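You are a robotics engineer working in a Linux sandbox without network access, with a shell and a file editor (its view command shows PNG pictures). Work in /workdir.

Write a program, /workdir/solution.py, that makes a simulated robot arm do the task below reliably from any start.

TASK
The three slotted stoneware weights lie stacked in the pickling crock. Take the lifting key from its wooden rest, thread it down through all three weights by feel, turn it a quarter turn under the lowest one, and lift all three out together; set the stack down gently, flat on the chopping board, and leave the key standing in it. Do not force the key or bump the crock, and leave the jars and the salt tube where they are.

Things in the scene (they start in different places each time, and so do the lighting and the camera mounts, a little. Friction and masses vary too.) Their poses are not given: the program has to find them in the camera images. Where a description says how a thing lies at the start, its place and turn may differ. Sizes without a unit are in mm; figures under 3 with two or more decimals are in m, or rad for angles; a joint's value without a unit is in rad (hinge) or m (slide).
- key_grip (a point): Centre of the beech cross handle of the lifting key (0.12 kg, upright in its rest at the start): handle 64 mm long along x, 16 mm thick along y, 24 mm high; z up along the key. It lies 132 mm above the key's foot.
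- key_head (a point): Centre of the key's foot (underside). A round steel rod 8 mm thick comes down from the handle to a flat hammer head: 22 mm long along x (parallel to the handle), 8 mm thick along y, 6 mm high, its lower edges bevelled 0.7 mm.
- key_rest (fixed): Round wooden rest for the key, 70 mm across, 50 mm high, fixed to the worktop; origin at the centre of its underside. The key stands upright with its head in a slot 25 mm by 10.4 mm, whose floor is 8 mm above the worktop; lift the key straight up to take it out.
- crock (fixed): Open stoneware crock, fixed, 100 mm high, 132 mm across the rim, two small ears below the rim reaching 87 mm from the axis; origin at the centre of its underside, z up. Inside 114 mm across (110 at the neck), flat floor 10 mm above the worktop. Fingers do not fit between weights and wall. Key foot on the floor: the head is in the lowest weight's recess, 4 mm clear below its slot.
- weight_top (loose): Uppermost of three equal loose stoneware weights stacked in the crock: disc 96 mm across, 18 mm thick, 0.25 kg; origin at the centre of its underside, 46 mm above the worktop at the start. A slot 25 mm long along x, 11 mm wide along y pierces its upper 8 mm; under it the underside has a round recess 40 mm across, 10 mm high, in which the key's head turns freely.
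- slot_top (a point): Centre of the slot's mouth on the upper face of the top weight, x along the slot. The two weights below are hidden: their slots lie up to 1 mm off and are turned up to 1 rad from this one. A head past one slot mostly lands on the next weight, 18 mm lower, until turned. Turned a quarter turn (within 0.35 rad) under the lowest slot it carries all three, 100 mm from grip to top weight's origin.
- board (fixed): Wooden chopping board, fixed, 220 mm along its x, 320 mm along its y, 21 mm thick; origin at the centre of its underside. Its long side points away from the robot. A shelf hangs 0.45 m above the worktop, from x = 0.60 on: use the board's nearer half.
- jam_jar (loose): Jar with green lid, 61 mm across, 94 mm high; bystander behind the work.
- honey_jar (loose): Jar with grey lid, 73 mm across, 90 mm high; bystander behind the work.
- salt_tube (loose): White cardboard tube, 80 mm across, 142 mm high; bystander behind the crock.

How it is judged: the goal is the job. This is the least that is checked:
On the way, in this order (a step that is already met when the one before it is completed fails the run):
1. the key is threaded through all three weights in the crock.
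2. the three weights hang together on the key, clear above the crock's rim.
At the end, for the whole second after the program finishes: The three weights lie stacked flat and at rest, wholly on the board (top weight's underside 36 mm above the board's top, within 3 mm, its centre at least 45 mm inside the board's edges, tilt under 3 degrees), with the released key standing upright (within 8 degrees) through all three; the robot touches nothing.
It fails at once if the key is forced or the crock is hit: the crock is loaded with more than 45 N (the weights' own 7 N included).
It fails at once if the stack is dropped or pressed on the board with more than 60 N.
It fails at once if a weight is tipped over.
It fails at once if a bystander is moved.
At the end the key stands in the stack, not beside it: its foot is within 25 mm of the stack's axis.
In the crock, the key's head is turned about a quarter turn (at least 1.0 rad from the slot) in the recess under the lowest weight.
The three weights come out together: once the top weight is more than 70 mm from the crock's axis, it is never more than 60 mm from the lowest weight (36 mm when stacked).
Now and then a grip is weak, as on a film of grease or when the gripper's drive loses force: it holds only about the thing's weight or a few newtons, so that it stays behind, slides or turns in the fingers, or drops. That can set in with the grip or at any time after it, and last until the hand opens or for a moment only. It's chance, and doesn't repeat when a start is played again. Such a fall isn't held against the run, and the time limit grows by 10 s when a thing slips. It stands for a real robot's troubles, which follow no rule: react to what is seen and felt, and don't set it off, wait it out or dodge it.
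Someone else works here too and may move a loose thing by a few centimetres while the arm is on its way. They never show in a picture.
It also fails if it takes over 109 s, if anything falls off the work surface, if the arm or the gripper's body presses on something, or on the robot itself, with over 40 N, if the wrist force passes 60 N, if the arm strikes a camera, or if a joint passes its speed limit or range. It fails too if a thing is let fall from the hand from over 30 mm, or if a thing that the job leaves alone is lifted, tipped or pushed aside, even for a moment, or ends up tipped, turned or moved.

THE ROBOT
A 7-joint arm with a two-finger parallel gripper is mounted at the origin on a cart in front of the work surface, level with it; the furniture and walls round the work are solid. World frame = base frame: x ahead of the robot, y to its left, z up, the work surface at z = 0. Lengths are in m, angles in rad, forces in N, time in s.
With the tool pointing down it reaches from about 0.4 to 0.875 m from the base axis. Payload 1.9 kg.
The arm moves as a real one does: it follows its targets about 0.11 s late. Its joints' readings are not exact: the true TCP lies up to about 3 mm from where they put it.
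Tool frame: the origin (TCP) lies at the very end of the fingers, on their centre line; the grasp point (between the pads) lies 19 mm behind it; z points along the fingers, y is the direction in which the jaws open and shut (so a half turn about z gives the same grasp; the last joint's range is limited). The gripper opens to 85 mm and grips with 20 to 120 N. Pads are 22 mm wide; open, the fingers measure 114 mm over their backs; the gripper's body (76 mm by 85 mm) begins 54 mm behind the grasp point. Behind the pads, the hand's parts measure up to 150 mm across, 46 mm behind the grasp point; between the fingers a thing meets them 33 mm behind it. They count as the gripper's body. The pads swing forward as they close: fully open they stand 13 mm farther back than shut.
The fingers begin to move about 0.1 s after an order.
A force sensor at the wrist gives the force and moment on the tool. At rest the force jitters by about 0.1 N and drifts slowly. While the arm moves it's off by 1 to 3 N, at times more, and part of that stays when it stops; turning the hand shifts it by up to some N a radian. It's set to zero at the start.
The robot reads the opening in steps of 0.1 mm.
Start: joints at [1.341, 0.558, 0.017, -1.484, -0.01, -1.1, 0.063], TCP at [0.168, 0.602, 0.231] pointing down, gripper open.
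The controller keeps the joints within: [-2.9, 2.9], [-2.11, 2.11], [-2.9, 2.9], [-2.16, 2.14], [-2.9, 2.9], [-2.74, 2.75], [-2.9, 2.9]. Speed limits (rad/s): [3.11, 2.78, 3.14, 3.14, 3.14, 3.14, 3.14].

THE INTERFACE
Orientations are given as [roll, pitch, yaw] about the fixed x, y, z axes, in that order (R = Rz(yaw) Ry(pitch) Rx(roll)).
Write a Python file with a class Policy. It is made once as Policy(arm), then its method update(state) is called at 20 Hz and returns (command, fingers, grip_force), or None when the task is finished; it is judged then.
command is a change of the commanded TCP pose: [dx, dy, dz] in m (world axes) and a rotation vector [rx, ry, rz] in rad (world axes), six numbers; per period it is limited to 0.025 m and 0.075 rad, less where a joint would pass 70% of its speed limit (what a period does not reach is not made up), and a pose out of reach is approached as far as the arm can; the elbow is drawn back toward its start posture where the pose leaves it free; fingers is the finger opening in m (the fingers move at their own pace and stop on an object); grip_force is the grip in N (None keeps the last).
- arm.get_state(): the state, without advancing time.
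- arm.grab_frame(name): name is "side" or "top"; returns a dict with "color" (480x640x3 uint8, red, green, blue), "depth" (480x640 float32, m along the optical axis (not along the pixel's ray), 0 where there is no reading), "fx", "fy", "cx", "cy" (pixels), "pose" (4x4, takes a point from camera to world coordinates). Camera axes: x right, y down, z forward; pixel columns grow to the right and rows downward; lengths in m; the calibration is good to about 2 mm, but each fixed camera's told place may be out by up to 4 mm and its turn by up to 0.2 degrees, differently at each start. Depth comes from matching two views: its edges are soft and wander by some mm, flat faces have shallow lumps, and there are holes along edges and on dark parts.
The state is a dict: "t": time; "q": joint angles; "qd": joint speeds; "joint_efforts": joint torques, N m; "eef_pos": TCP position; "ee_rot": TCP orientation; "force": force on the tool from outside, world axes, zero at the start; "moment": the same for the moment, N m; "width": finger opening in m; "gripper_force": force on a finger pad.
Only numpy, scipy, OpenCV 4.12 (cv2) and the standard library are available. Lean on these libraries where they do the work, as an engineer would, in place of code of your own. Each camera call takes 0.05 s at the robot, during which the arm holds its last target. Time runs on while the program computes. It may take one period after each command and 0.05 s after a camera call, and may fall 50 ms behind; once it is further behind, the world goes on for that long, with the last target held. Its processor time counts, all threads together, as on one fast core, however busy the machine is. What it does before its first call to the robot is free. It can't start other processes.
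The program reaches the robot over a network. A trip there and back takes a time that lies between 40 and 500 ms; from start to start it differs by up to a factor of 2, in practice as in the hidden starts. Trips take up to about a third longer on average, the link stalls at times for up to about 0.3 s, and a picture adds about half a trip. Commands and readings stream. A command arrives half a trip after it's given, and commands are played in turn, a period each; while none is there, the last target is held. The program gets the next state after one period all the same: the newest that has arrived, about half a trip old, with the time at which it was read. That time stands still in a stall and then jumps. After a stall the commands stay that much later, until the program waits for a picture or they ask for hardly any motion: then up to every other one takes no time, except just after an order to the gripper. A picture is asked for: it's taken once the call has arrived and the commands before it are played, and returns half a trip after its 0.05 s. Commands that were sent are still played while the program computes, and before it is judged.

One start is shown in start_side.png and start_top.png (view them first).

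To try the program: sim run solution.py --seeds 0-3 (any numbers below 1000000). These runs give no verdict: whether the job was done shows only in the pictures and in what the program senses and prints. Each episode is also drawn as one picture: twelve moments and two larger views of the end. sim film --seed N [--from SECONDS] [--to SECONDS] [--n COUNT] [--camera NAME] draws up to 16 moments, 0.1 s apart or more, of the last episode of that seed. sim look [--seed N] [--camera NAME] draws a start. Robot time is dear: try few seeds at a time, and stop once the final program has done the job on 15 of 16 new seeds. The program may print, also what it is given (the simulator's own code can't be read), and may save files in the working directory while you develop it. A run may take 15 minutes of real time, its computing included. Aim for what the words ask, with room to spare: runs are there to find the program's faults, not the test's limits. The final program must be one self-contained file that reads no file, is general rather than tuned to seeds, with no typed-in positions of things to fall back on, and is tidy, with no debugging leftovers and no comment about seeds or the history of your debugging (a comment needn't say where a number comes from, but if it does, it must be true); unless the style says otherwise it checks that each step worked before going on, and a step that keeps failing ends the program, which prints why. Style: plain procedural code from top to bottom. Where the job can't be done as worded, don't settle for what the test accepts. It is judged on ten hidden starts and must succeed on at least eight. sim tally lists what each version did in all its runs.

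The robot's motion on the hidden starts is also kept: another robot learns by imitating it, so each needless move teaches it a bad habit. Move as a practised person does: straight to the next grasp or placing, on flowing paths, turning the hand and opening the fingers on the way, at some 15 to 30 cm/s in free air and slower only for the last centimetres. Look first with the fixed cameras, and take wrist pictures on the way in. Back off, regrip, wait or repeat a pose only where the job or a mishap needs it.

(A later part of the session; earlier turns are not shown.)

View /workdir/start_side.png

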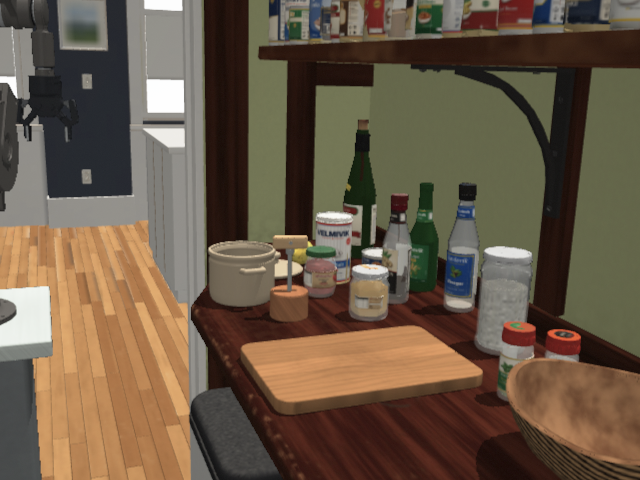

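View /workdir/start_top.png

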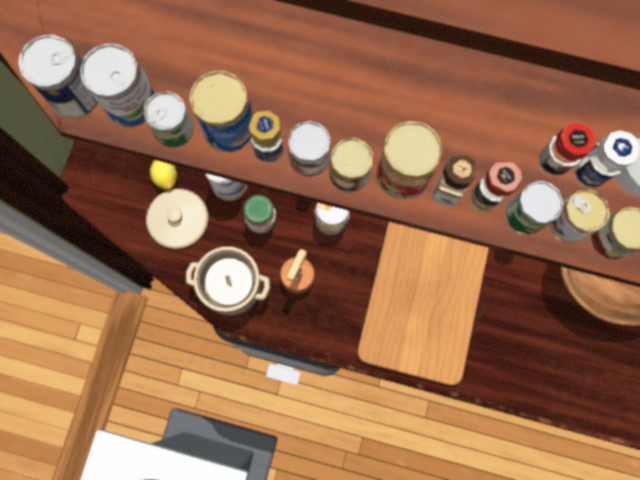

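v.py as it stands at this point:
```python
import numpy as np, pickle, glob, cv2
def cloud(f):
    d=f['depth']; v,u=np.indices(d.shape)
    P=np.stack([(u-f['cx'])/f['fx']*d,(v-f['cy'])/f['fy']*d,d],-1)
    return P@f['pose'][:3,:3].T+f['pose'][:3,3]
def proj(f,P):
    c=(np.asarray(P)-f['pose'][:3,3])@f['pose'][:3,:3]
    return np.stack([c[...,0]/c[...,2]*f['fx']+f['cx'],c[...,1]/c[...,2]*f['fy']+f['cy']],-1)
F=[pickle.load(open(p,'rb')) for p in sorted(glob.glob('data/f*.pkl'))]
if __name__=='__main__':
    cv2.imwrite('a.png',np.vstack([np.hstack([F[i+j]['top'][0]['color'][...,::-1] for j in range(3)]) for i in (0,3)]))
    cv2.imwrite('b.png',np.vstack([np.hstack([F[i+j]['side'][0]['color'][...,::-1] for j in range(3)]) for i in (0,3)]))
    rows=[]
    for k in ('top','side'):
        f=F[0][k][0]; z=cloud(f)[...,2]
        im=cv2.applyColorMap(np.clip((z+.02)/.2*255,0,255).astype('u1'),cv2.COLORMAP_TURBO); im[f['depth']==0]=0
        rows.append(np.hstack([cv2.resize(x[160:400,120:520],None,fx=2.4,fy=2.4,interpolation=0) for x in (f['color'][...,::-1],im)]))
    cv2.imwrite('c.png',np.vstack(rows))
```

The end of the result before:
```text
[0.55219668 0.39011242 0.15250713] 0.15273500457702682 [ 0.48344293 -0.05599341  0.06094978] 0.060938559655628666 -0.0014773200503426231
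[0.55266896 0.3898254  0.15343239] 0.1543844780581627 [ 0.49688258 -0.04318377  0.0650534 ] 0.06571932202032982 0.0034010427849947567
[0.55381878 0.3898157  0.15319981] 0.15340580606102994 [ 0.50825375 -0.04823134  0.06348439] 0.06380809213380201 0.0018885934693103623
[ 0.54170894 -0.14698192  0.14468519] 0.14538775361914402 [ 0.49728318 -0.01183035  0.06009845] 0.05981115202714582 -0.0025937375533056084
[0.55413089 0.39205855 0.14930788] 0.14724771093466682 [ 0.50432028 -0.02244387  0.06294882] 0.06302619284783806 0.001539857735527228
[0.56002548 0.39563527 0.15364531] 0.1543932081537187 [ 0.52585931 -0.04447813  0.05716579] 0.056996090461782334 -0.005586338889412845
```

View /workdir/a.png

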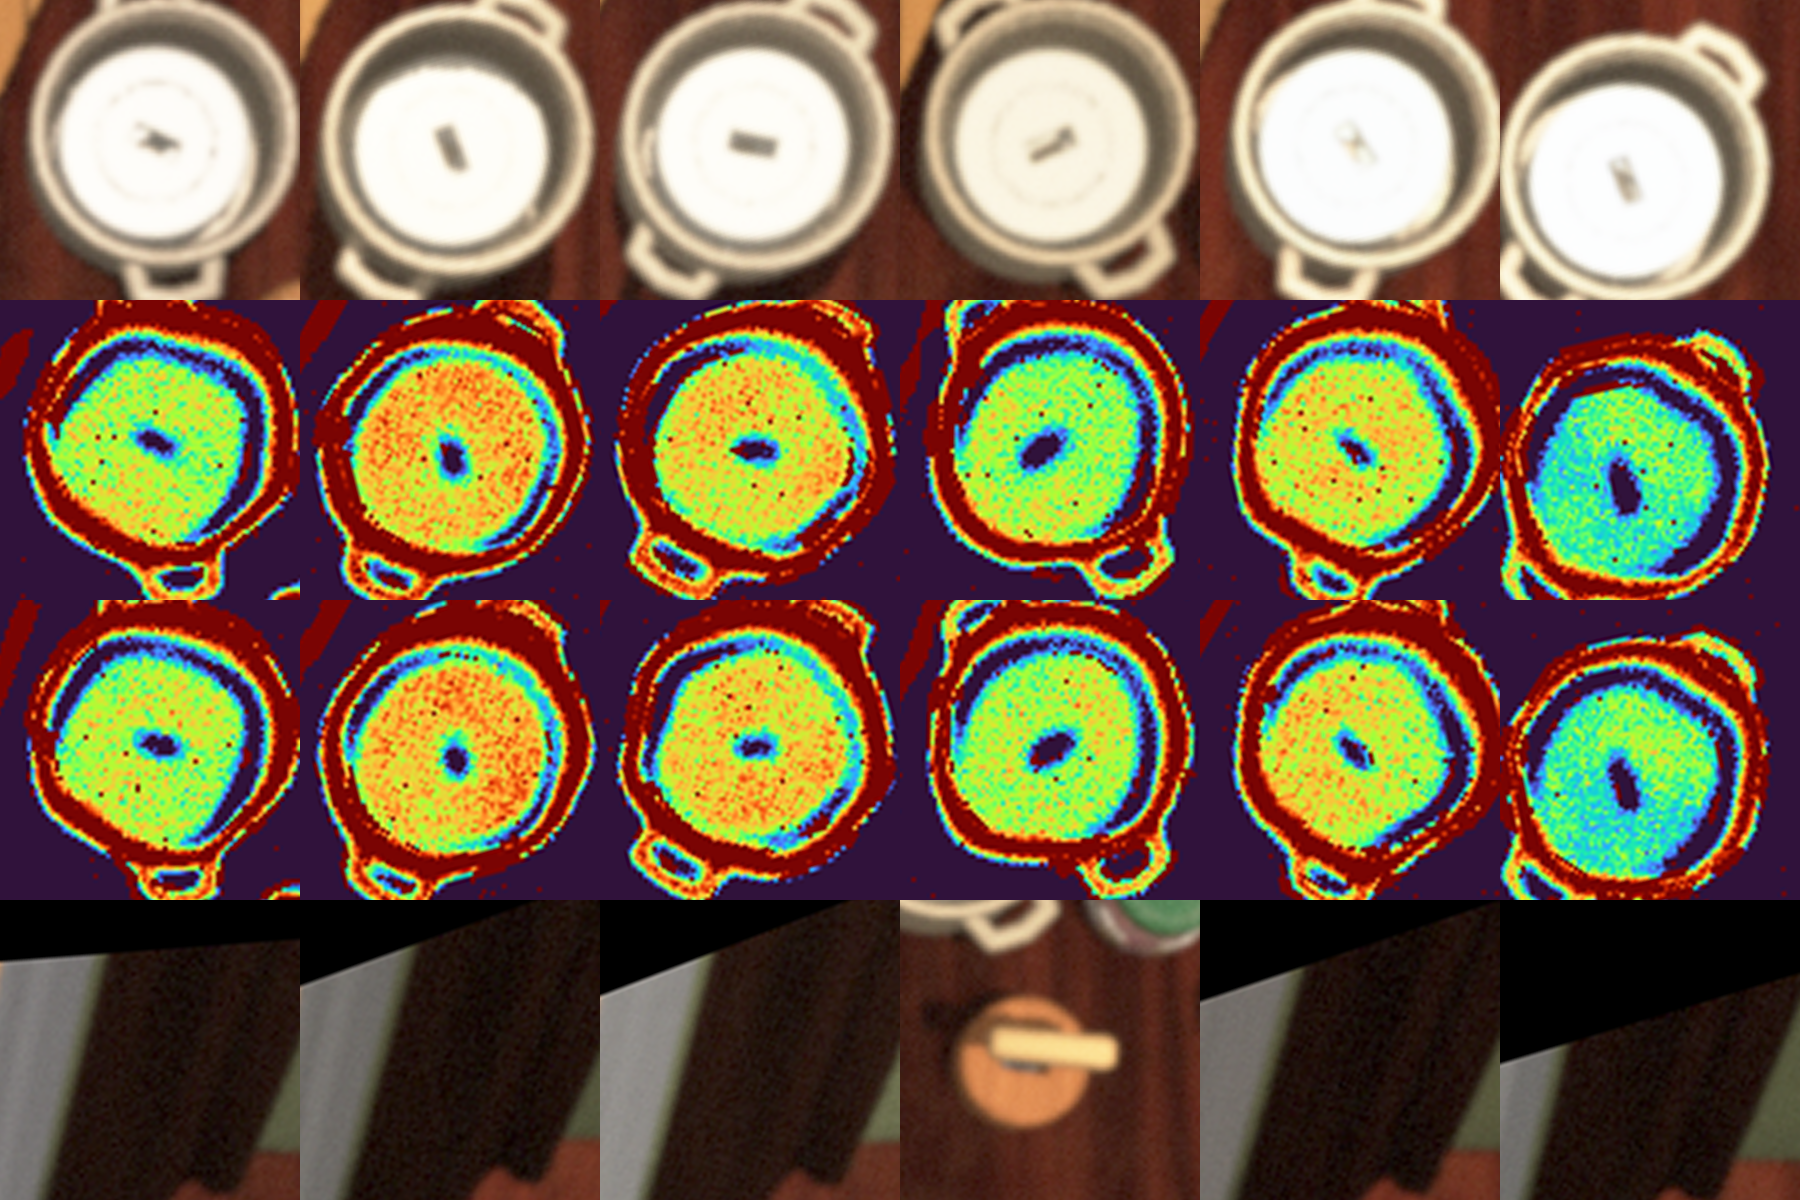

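```bash
cd /workdir; cat > v3.py <<'E'
from v import *
out=[]
for fr in F[:6]:
    im=np.zeros((500,300,3),'u1')
    for k in ('side','top'):
        f=fr[k][0]; P=cloud(f)[f['depth']>0]; P=P[(P[:,2]>-.02)&(P[:,2]<.44)]; P=P[np.argsort(P[:,2])]
        i=((.6-P[:,1])/.0025).astype(int); j=((P[:,0]-.1)/.0025).astype(int); ok=(i>=0)&(i<500)&(j>=0)&(j<300)
        im[i[ok],j[ok]]=cv2.applyColorMap(np.clip((P[ok,2]+.02)/.25*255,0,255).astype('u1')[:,None],cv2.COLORMAP_TURBO)[:,0]
    for x in np.arange(.1,.85,.1): im[::4,int((x-.1)/.0025+.5)]=255
    for y in np.arange(-.6,.6,.1): im[int((.6-y)/.0025+.5),::4]=255
    out.append(im)
cv2.imwrite('a.png',cv2.resize(np.vstack([np.hstack(out[:3]),np.hstack(out[3:])]),None,fx=1.5,fy=1.5,interpolation=0))
E
python3 v3.py
```

View /workdir/a.png

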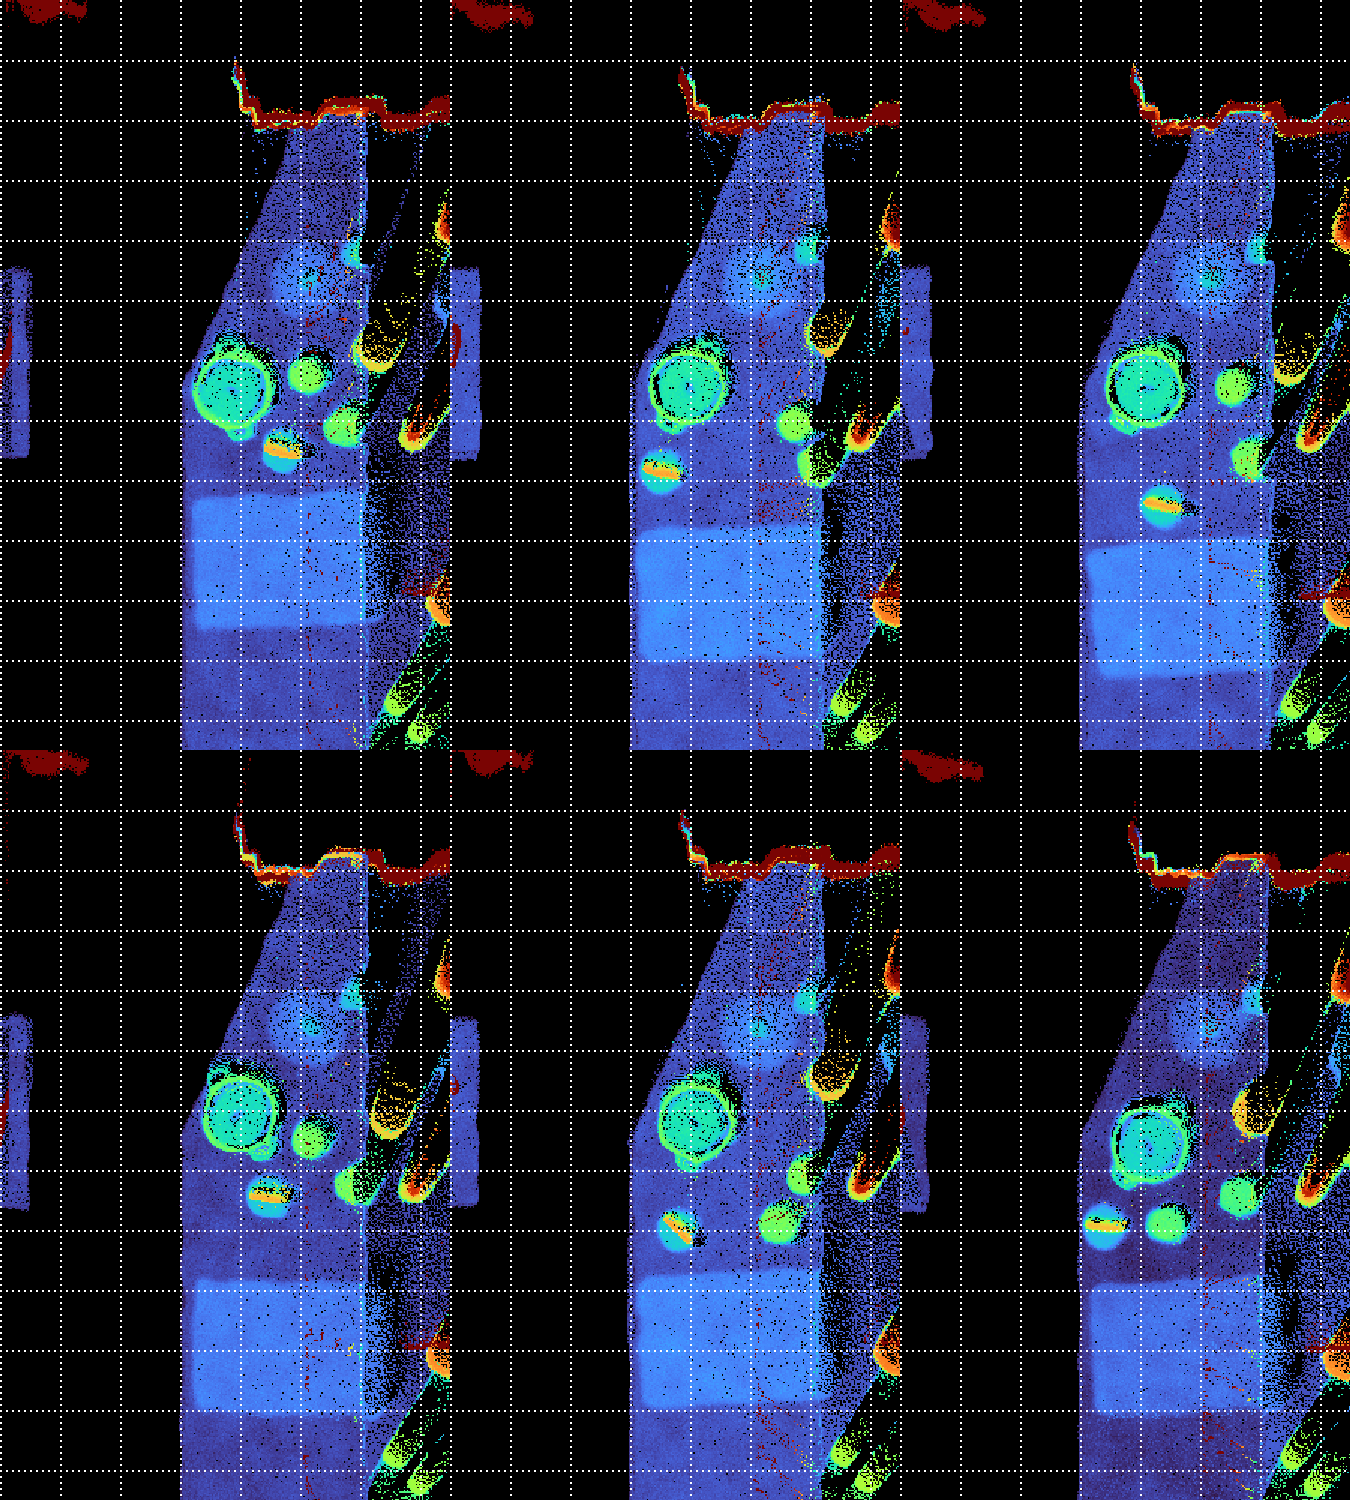

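```bash
cd /workdir; cat > per.py <<'E'
import cv2
import numpy as np
from scipy import ndimage, optimize

def unit(a): return np.array([np.cos(a), np.sin(a)])
def turn(a): return np.array([[np.cos(a), -np.sin(a)], [np.sin(a), np.cos(a)]])
def fold(a): return (a + np.pi/2) % np.pi - np.pi/2

def cloud(f):
    d = np.where(f["depth"] > 0, f["depth"], np.nan)
    v, u = np.indices(d.shape)
    p = np.stack([(u - f["cx"]) / f["fx"] * d, (v - f["cy"]) / f["fy"] * d, d], -1)
    return p @ f["pose"][:3, :3].T + f["pose"][:3, 3]

def project(f, xy, z):
    xy=np.asarray(xy)
    p = np.concatenate([xy, np.broadcast_to(z, xy.shape[:-1])[...,None]], -1)
    c = (p - f["pose"][:3, 3]) @ f["pose"][:3, :3]
    return c[..., 0] / c[..., 2] * f["fx"] + f["cx"], c[..., 1] / c[..., 2] * f["fy"] + f["cy"]

def sample(f, img, xy, z, order=1):
    u, v = project(f, xy, z)
    return ndimage.map_coordinates(img, [v, u], order=order, mode="nearest")

CELL=.002
GRID = np.stack(np.meshgrid(np.arange(.36, .72, CELL), np.arange(-.62, .3, CELL), indexing="ij"), -1)

def top_view(arm_frame):
    f = dict(arm_frame)
    p = cloud(f)
    z = p[..., 2]
    near = (abs(z) < .012) & (p[..., 0] > .4) & (p[..., 0] < .65) & (abs(p[..., 1]+.1) < .25)
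    z = z - np.median(z[near])
    hole = np.isnan(z)
    f["height"] = z[tuple(ndimage.distance_transform_edt(hole, return_distances=False, return_indices=True))]
    f["grey"] = f["color"].astype(np.float32).mean(2)
    return f

def level(f, z, tol):
    return (abs(sample(f, f["height"], GRID, z, 0) - z) < tol).astype(np.float32)

def ring(r0, r1):
    n=int(r1/CELL)+1
    r=np.hypot(*np.mgrid[-n:n+1,-n:n+1])*CELL
    k=((r>=r0)&(r<=r1)).astype(np.float32)
    return k/k.sum()

def fit_edges(f, img, z, pts, nrm, start):
    def cost(x):
        R = turn(x[2]*.03) if len(x) > 2 else np.eye(2)
        p, n = pts @ R.T + x[:2]*.001, nrm @ R.T * .0015
        step = sample(f, img, p - n, z) - sample(f, img, p + n, z)
        return -np.mean(np.sqrt(np.maximum(step,0)+4))
    scale=np.array([.001,.001,.03])[:len(start)]
    x0=np.array(start)/scale
    r = optimize.minimize(cost, x0, method="Nelder-Mead", options=dict(initial_simplex=np.vstack([x0,x0+1.5*np.eye(len(x0))]), xatol=.03, fatol=.01))
    return r.x*scale

def fit_circle(f, img, z, radius, start):
    n = unit(np.linspace(0, 2*np.pi, 72, endpoint=False)).T
    return fit_edges(f, img, z, n*radius, n, start)

def find_weight(f):
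    score = cv2.filter2D(level(f, .064, .008), -1, ring(.016, .040)) + cv2.filter2D(level(f, .1, .015), -1, ring(.056, .064))
    c = GRID[np.unravel_index(score.argmax(), score.shape)]
    c = fit_circle(f, f["grey"], .064, .048, c)
    g=np.arange(-.02,.0201,.0005); G=np.stack(np.meshgrid(g,g),-1)
    r=np.linalg.norm(G,axis=-1)
    res=[]
    A=np.arange(-np.pi/2,np.pi/2,.02)
    for img,blur in ((f["grey"],.001),(f["height"],.003)):
        a=sample(f,img,G+c,.064)
        a=np.median(a[r>.017])-a
        s=[]
        for y in A:
            L=abs(G@turn(y))
            k=np.prod(1/(1+np.exp(1.7*(L-[.0125,.0055])/blur)),-1)
            s.append((k*a).sum()/np.sqrt((k*k).sum()*(a*a).sum()))
        res.append(np.array(s))
    return c, [A[s.argmax()] for s in res+[res[0]+res[1]]], score.max(), [(s.max(),s.min()) for s in res]

def find_handle(f, z=.152):
    m = level(f, z, .012)
    lab, n = ndimage.label(m)
    best=None
    for i in range(1,n+1):
        p=GRID[lab==i]
        if not 100<len(p)<500: continue
        w,v=np.linalg.eigh(np.cov(p.T)); size=np.sqrt(12*w)
        miss=np.abs(size-[.016,.064]).sum()
        if best is None or miss<best[0]: best=(miss,p.mean(0),np.arctan2(v[1,1],v[0,1]))
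    s=np.linspace(-.027,.027,19); t=np.linspace(-.004,.004,5)
    pts=[(a,k*.008) for a in s for k in(-1,1)]+[(k*.032,b) for b in t for k in (-1,1)]
    nrm=[(0,k) for a in s for k in(-1,1)]+[(k,0) for b in t for k in (-1,1)]
    x=fit_edges(f,f["grey"],z-.002,np.array(pts),np.array(nrm,float),[*best[1],best[2]])
    return x[:2],fold(x[2]),best

def find_board(f):
    m=cv2.morphologyEx(level(f,.021,.008),cv2.MORPH_OPEN,np.ones((9,9)))
    lab,n=ndimage.label(m); p=GRID[lab==np.bincount(lab[lab>0]).argmax()]
    p=p[p[:,0]<p[:,0].min()+.2]
    c,size,a=cv2.minAreaRect(p.astype(np.float32))
    a=(np.radians(a)+np.pi/4)%(np.pi/2)-np.pi/4
    q=p@turn(a); lo,hi=np.percentile(q,[.5,99.5],axis=0)
    return turn(a)@[lo[0]+.09,(lo[1]+hi[1])/2],hi-lo,a
E
cat > v4.py <<'E'
from v import F
from per import *
import time
np.set_printoptions(precision=4,suppress=True)
cols=[]
for fr in F:
  for f in fr['top']:
    t=time.time(); f=top_view(f); c,ys,sc,q=find_weight(f); h,hy,b=find_handle(f); r=fit_circle(f,f['grey'],.05,.035,h); B=find_board(f)
    print(c,np.array(ys),round(sc,2),np.round(q,2).ravel(),'|',h,round(hy,3),round(b[0],4),'rest-h',(r-h)*1000,B[0],B[1],round(time.time()-t,2))
  col=[]
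  for cc,z,shape in ((c,.064,(ys[2],.0125,.0055)),(h,.15,(hy,.032,.008)),(r,.05,None)):
    g=np.arange(-.06,.06,.0004); G=np.stack(np.meshgrid(g,-g),-1)
    u,v=project(f,G+cc,z); im=cv2.remap(f['color'][...,::-1].copy(),u.astype('f4'),v.astype('f4'),cv2.INTER_CUBIC)
    if shape:
        p=np.array([[1,1],[1,-1],[-1,-1],[-1,1]])*shape[1:]@turn(shape[0]).T*[1,-1]/.0004+150
        cv2.polylines(im,[p.round().astype('i4')],1,(255,0,0))
    if z<.1: cv2.circle(im,(150,150),120 if shape else 88,(255,0,0))
    col.append(im)
  cols.append(np.vstack(col))
cv2.imwrite('a.png',np.hstack(cols))
E
python3 v4.py
```

View /workdir/a.png

```text
[ 0.4855 -0.0516] [-0.3508 -0.4708 -0.4108] 1.49 [0.86 0.63 0.95 0.67] | [ 0.5668 -0.1534] -0.215 0.0159 rest-h [-0.0683 -0.6138] [ 0.5182 -0.3353] [0.1968 0.2083] 0.23
[ 0.4855 -0.0516] [-0.3508 -0.3508 -0.3508] 1.46 [0.86 0.63 0.91 0.68] | [ 0.5668 -0.1535] -0.215 0.0125 rest-h [-0.1052 -0.5886] [ 0.518 -0.336] [0.196 0.212] 0.18
[ 0.4971 -0.0433] [-1.1708 -1.3508 -1.2308] 1.44 [0.96 0.58 0.9  0.71] | [ 0.4507 -0.1851] -0.304 0.0175 rest-h [-0.4554  0.0301] [ 0.5072 -0.3913] [0.1659 0.2129] 0.21
[ 0.4971 -0.0432] [-1.1708 -1.1908 -1.1708] 1.5 [0.96 0.58 0.86 0.67] | [ 0.4507 -0.185 ] -0.302 0.0208 rest-h [-0.3856 -0.1355] [ 0.512 -0.388] [0.196 0.212] 0.2
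[ 0.5095 -0.0453] [-0.1908 -0.3108 -0.2108] 1.47 [0.98 0.56 0.85 0.72] | [ 0.5363 -0.2412] -0.145 0.0158 rest-h [-1.0013  1.0119] [ 0.5132 -0.414 ] [0.1948 0.2089] 0.19
[ 0.5095 -0.0453] [-0.1908  0.0692 -0.1308] 1.54 [0.98 0.56 0.93 0.73] | [ 0.5363 -0.2411] -0.147 0.0163 rest-h [-1.0846  0.7199] [ 0.5157 -0.4156] [0.1955 0.2117] 0.18
[ 0.4977 -0.0089] [0.4892 0.5892 0.5292] 1.53 [0.94 0.51 0.88 0.64] | [ 0.5443 -0.1454] -0.102 0.0194 rest-h [-1.174   0.8447] [ 0.5155 -0.3941] [0.195 0.212] 0.2
Traceback (most recent call last):
  File "/workdir/v4.py", line 8, in <module>
    t=time.time(); f=top_view(f); c,ys,sc,q=find_weight(f); h,hy,b=find_handle(f); r=fit_circle(f,f['grey'],.05,.035,h); B=find_board(f)
                                                                   ~~~~~~~~~~~^^^
  File "/workdir/per.py", line 95, in find_handle
    x=fit_edges(f,f["grey"],z-.002,np.array(pts),np.array(nrm,float),[*best[1],best[2]])
                                                                       ~~~~^^^
TypeError: 'NoneType' object is not subscriptable
```

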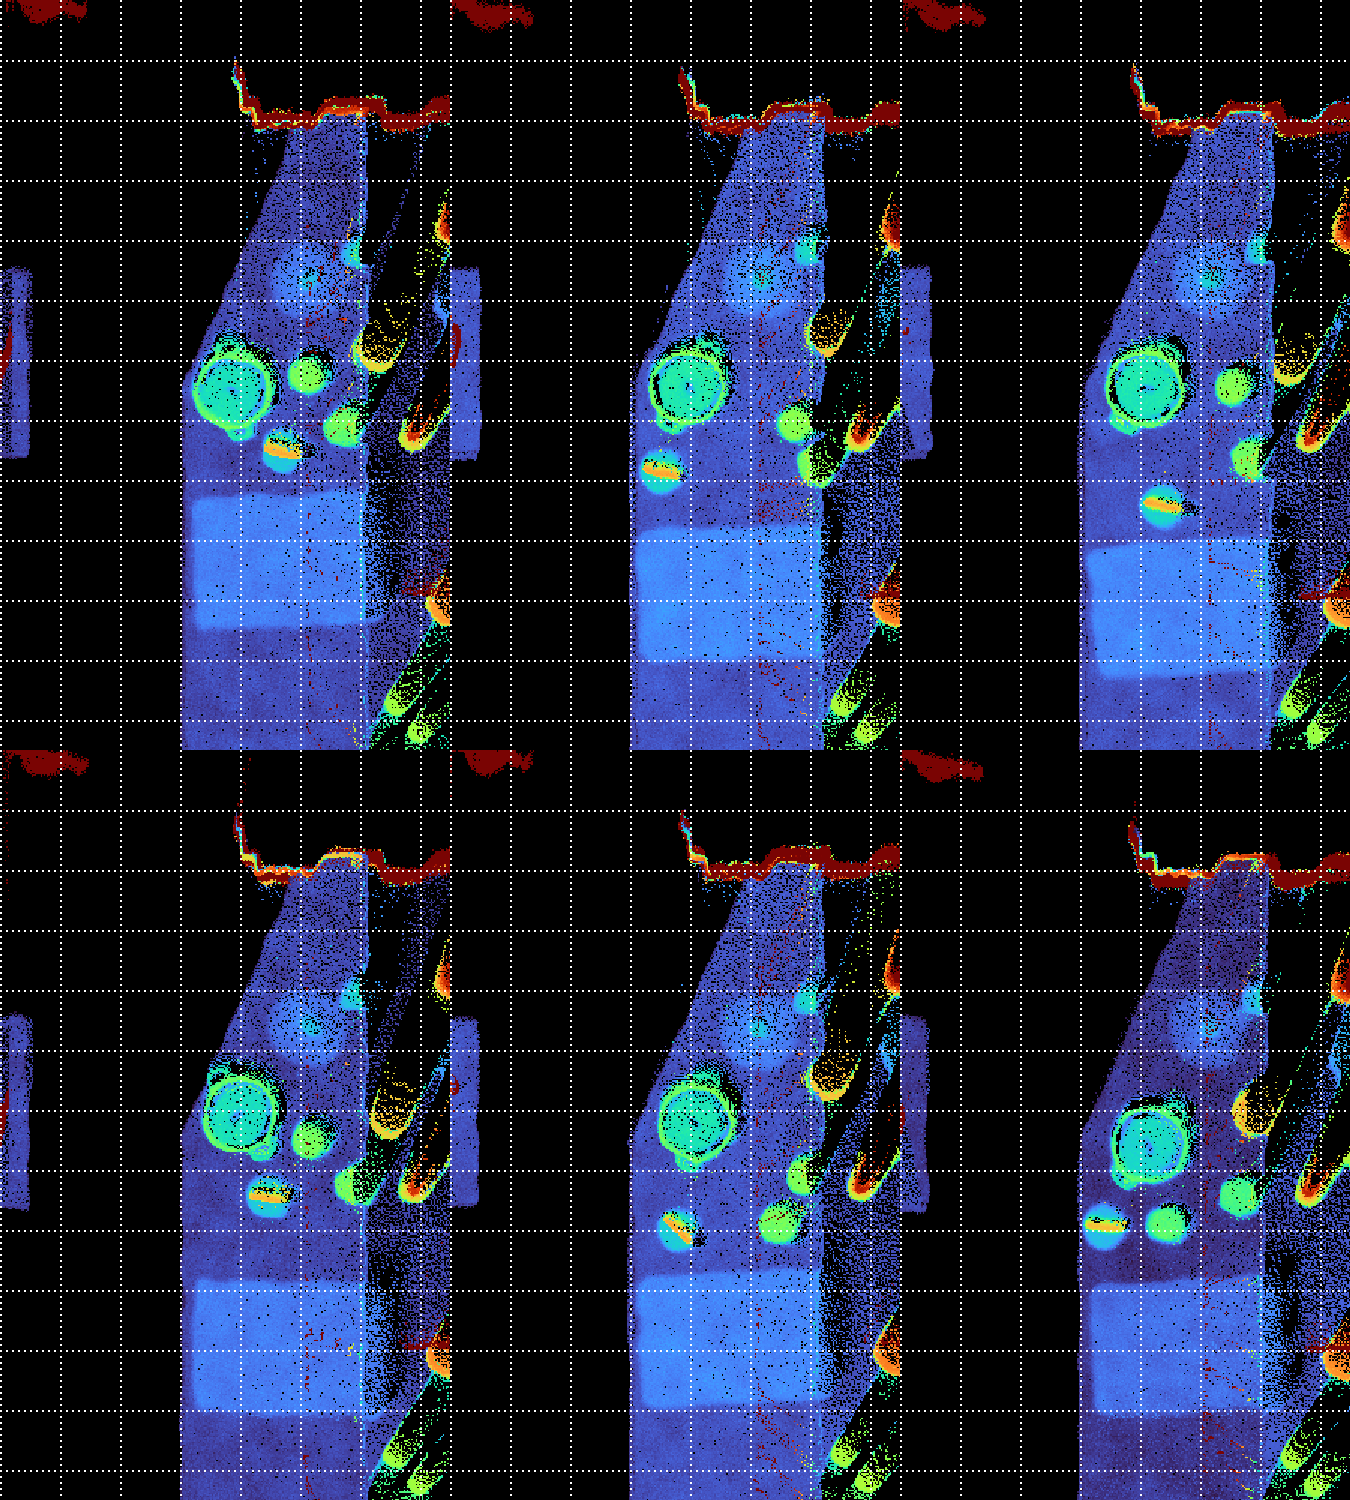

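```bash
cd /workdir; python3 - <<'E'
s=open('per.py').read()
a=s.index('def find_handle'); b=s.index('def find_board')
s=s[:a]+'''def find_handle(f, z=.152):
    h = sample(f, f["height"], GRID, z, 0)
    score = cv2.filter2D((abs(h-z+.008)<.022).astype(np.float32), -1, ring(0,.02)) - 3*cv2.filter2D((h>z-.035).astype(np.float32),-1,ring(.04,.05))
    score-= cv2.filter2D((h>z-.035).astype(np.float32),-1,ring(.025,.04))
    c = GRID[np.unravel_index(score.argmax(), score.shape)]
    g=np.arange(-.06,.0601,.001); G=np.stack(np.meshgrid(g,g,indexing="ij"),-1)
    patch=sample(f,f["grey"],G+c,z)
    K=G[20:-20,20:-20]; best=(-1e9,)
    for yaw in np.arange(-np.pi/2,np.pi/2,.1):
        d=(abs(K@turn(yaw))-[.032,.008]).max(-1)
        a,b=d<0,(d>0)&(d<.006)
        m=cv2.matchTemplate(patch,(a/a.sum()-b/b.sum()).astype(np.float32),cv2.TM_CCORR)
        i,j=np.unravel_index(m.argmax(),m.shape)
        if m[i,j]>best[0]: best=(m[i,j],c+G[i+40,j+40],yaw,score.max())
    s=np.linspace(-.027,.027,19); t=np.linspace(-.004,.004,5)
    pts=[(a,k*.008) for a in s for k in(-1,1)]+[(k*.032,b) for b in t for k in (-1,1)]
    nrm=[(0,k) for a in s for k in(-1,1)]+[(k,0) for b in t for k in (-1,1)]
    x=fit_edges(f,f["grey"],z-.002,np.array(pts),np.array(nrm,float),[*best[1],best[2]])
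    return x[:2],fold(x[2]),best

'''+s[b:]
open('per.py','w').write(s)
E
sed -i 's/round(b\[0\],4)/round(b[0]),round(b[3],2)/' v4.py; python3 v4.py
```

View /workdir/a.png

```text
[ 0.4855 -0.0516] [-0.3508 -0.4708 -0.4108] 1.49 [0.86 0.63 0.95 0.67] | [ 0.5668 -0.1534] -0.215 98 0.52 rest-h [-0.0694 -0.6137] [ 0.5182 -0.3353] [0.1968 0.2083] 0.29
[ 0.4855 -0.0516] [-0.3508 -0.3508 -0.3508] 1.46 [0.86 0.63 0.91 0.68] | [ 0.5668 -0.1534] -0.214 98 0.4 rest-h [-0.1142 -0.5926] [ 0.518 -0.336] [0.196 0.212] 0.26
[ 0.4971 -0.0433] [-1.1708 -1.3508 -1.2308] 1.44 [0.96 0.58 0.9  0.71] | [ 0.4507 -0.1851] -0.305 78 0.43 rest-h [-0.4499  0.0207] [ 0.5072 -0.3913] [0.1659 0.2129] 0.28
[ 0.4971 -0.0432] [-1.1708 -1.1908 -1.1708] 1.5 [0.96 0.58 0.86 0.67] | [ 0.4507 -0.1851] -0.305 78 0.43 rest-h [-0.4601 -0.0655] [ 0.512 -0.388] [0.196 0.212] 0.28
[ 0.5095 -0.0453] [-0.1908 -0.3108 -0.2108] 1.47 [0.98 0.56 0.85 0.72] | [ 0.5363 -0.2412] -0.143 77 0.38 rest-h [-1.005   1.0148] [ 0.5132 -0.414 ] [0.1948 0.2089] 0.27
[ 0.5095 -0.0453] [-0.1908  0.0692 -0.1308] 1.54 [0.98 0.56 0.93 0.73] | [ 0.5363 -0.2411] -0.146 77 0.41 rest-h [-1.0846  0.7199] [ 0.5157 -0.4156] [0.1955 0.2117] 0.27
[ 0.4977 -0.0089] [0.4892 0.5892 0.5292] 1.53 [0.94 0.51 0.88 0.64] | [ 0.5444 -0.1454] -0.102 81 0.41 rest-h [-1.1945  0.8316] [ 0.5155 -0.3941] [0.195 0.212] 0.26
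[ 0.4976 -0.0089] [0.4892 0.6892 0.5292] 1.57 [0.94 0.51 0.92 0.76] | [ 0.5444 -0.1454] -0.103 81 0.32 rest-h [-1.2289  0.8292] [ 0.514 -0.394] [0.194 0.212] 0.27
[ 0.5069 -0.0201] [-0.9508 -0.8108 -0.8908] 1.37 [0.85 0.67 0.92 0.65] | [ 0.4788 -0.2016] -0.742 94 0.37 rest-h [-0.2947 -0.2079] [ 0.508 -0.384] [0.174 0.212] 0.27
[ 0.5069 -0.0201] [-0.9708 -1.0108 -0.9708] 1.35 [0.85 0.67 0.86 0.7 ] | [ 0.4787 -0.2015] -0.74 94 0.36 rest-h [-0.0014 -0.2401] [ 0.51  -0.383] [0.194 0.202] 0.27
[ 0.5137 -0.0596] [-1.1908 -1.3708 -1.2508] 1.49 [0.94 0.62 0.86 0.63] | [ 0.4403 -0.1939] -0.058 83 0.39 rest-h [-1.1114 -0.154 ] [ 0.5134 -0.3938] [0.1982 0.2043] 0.27
[ 0.5137 -0.0597] [-1.1908 -1.2708 -1.2108] 1.45 [0.94 0.62 0.89 0.65] | [ 0.4403 -0.1939] -0.058 83 0.38 rest-h [-1.0907 -0.1   ] [ 0.5943 -0.3681] [0.0855 0.1142] 0.24
```

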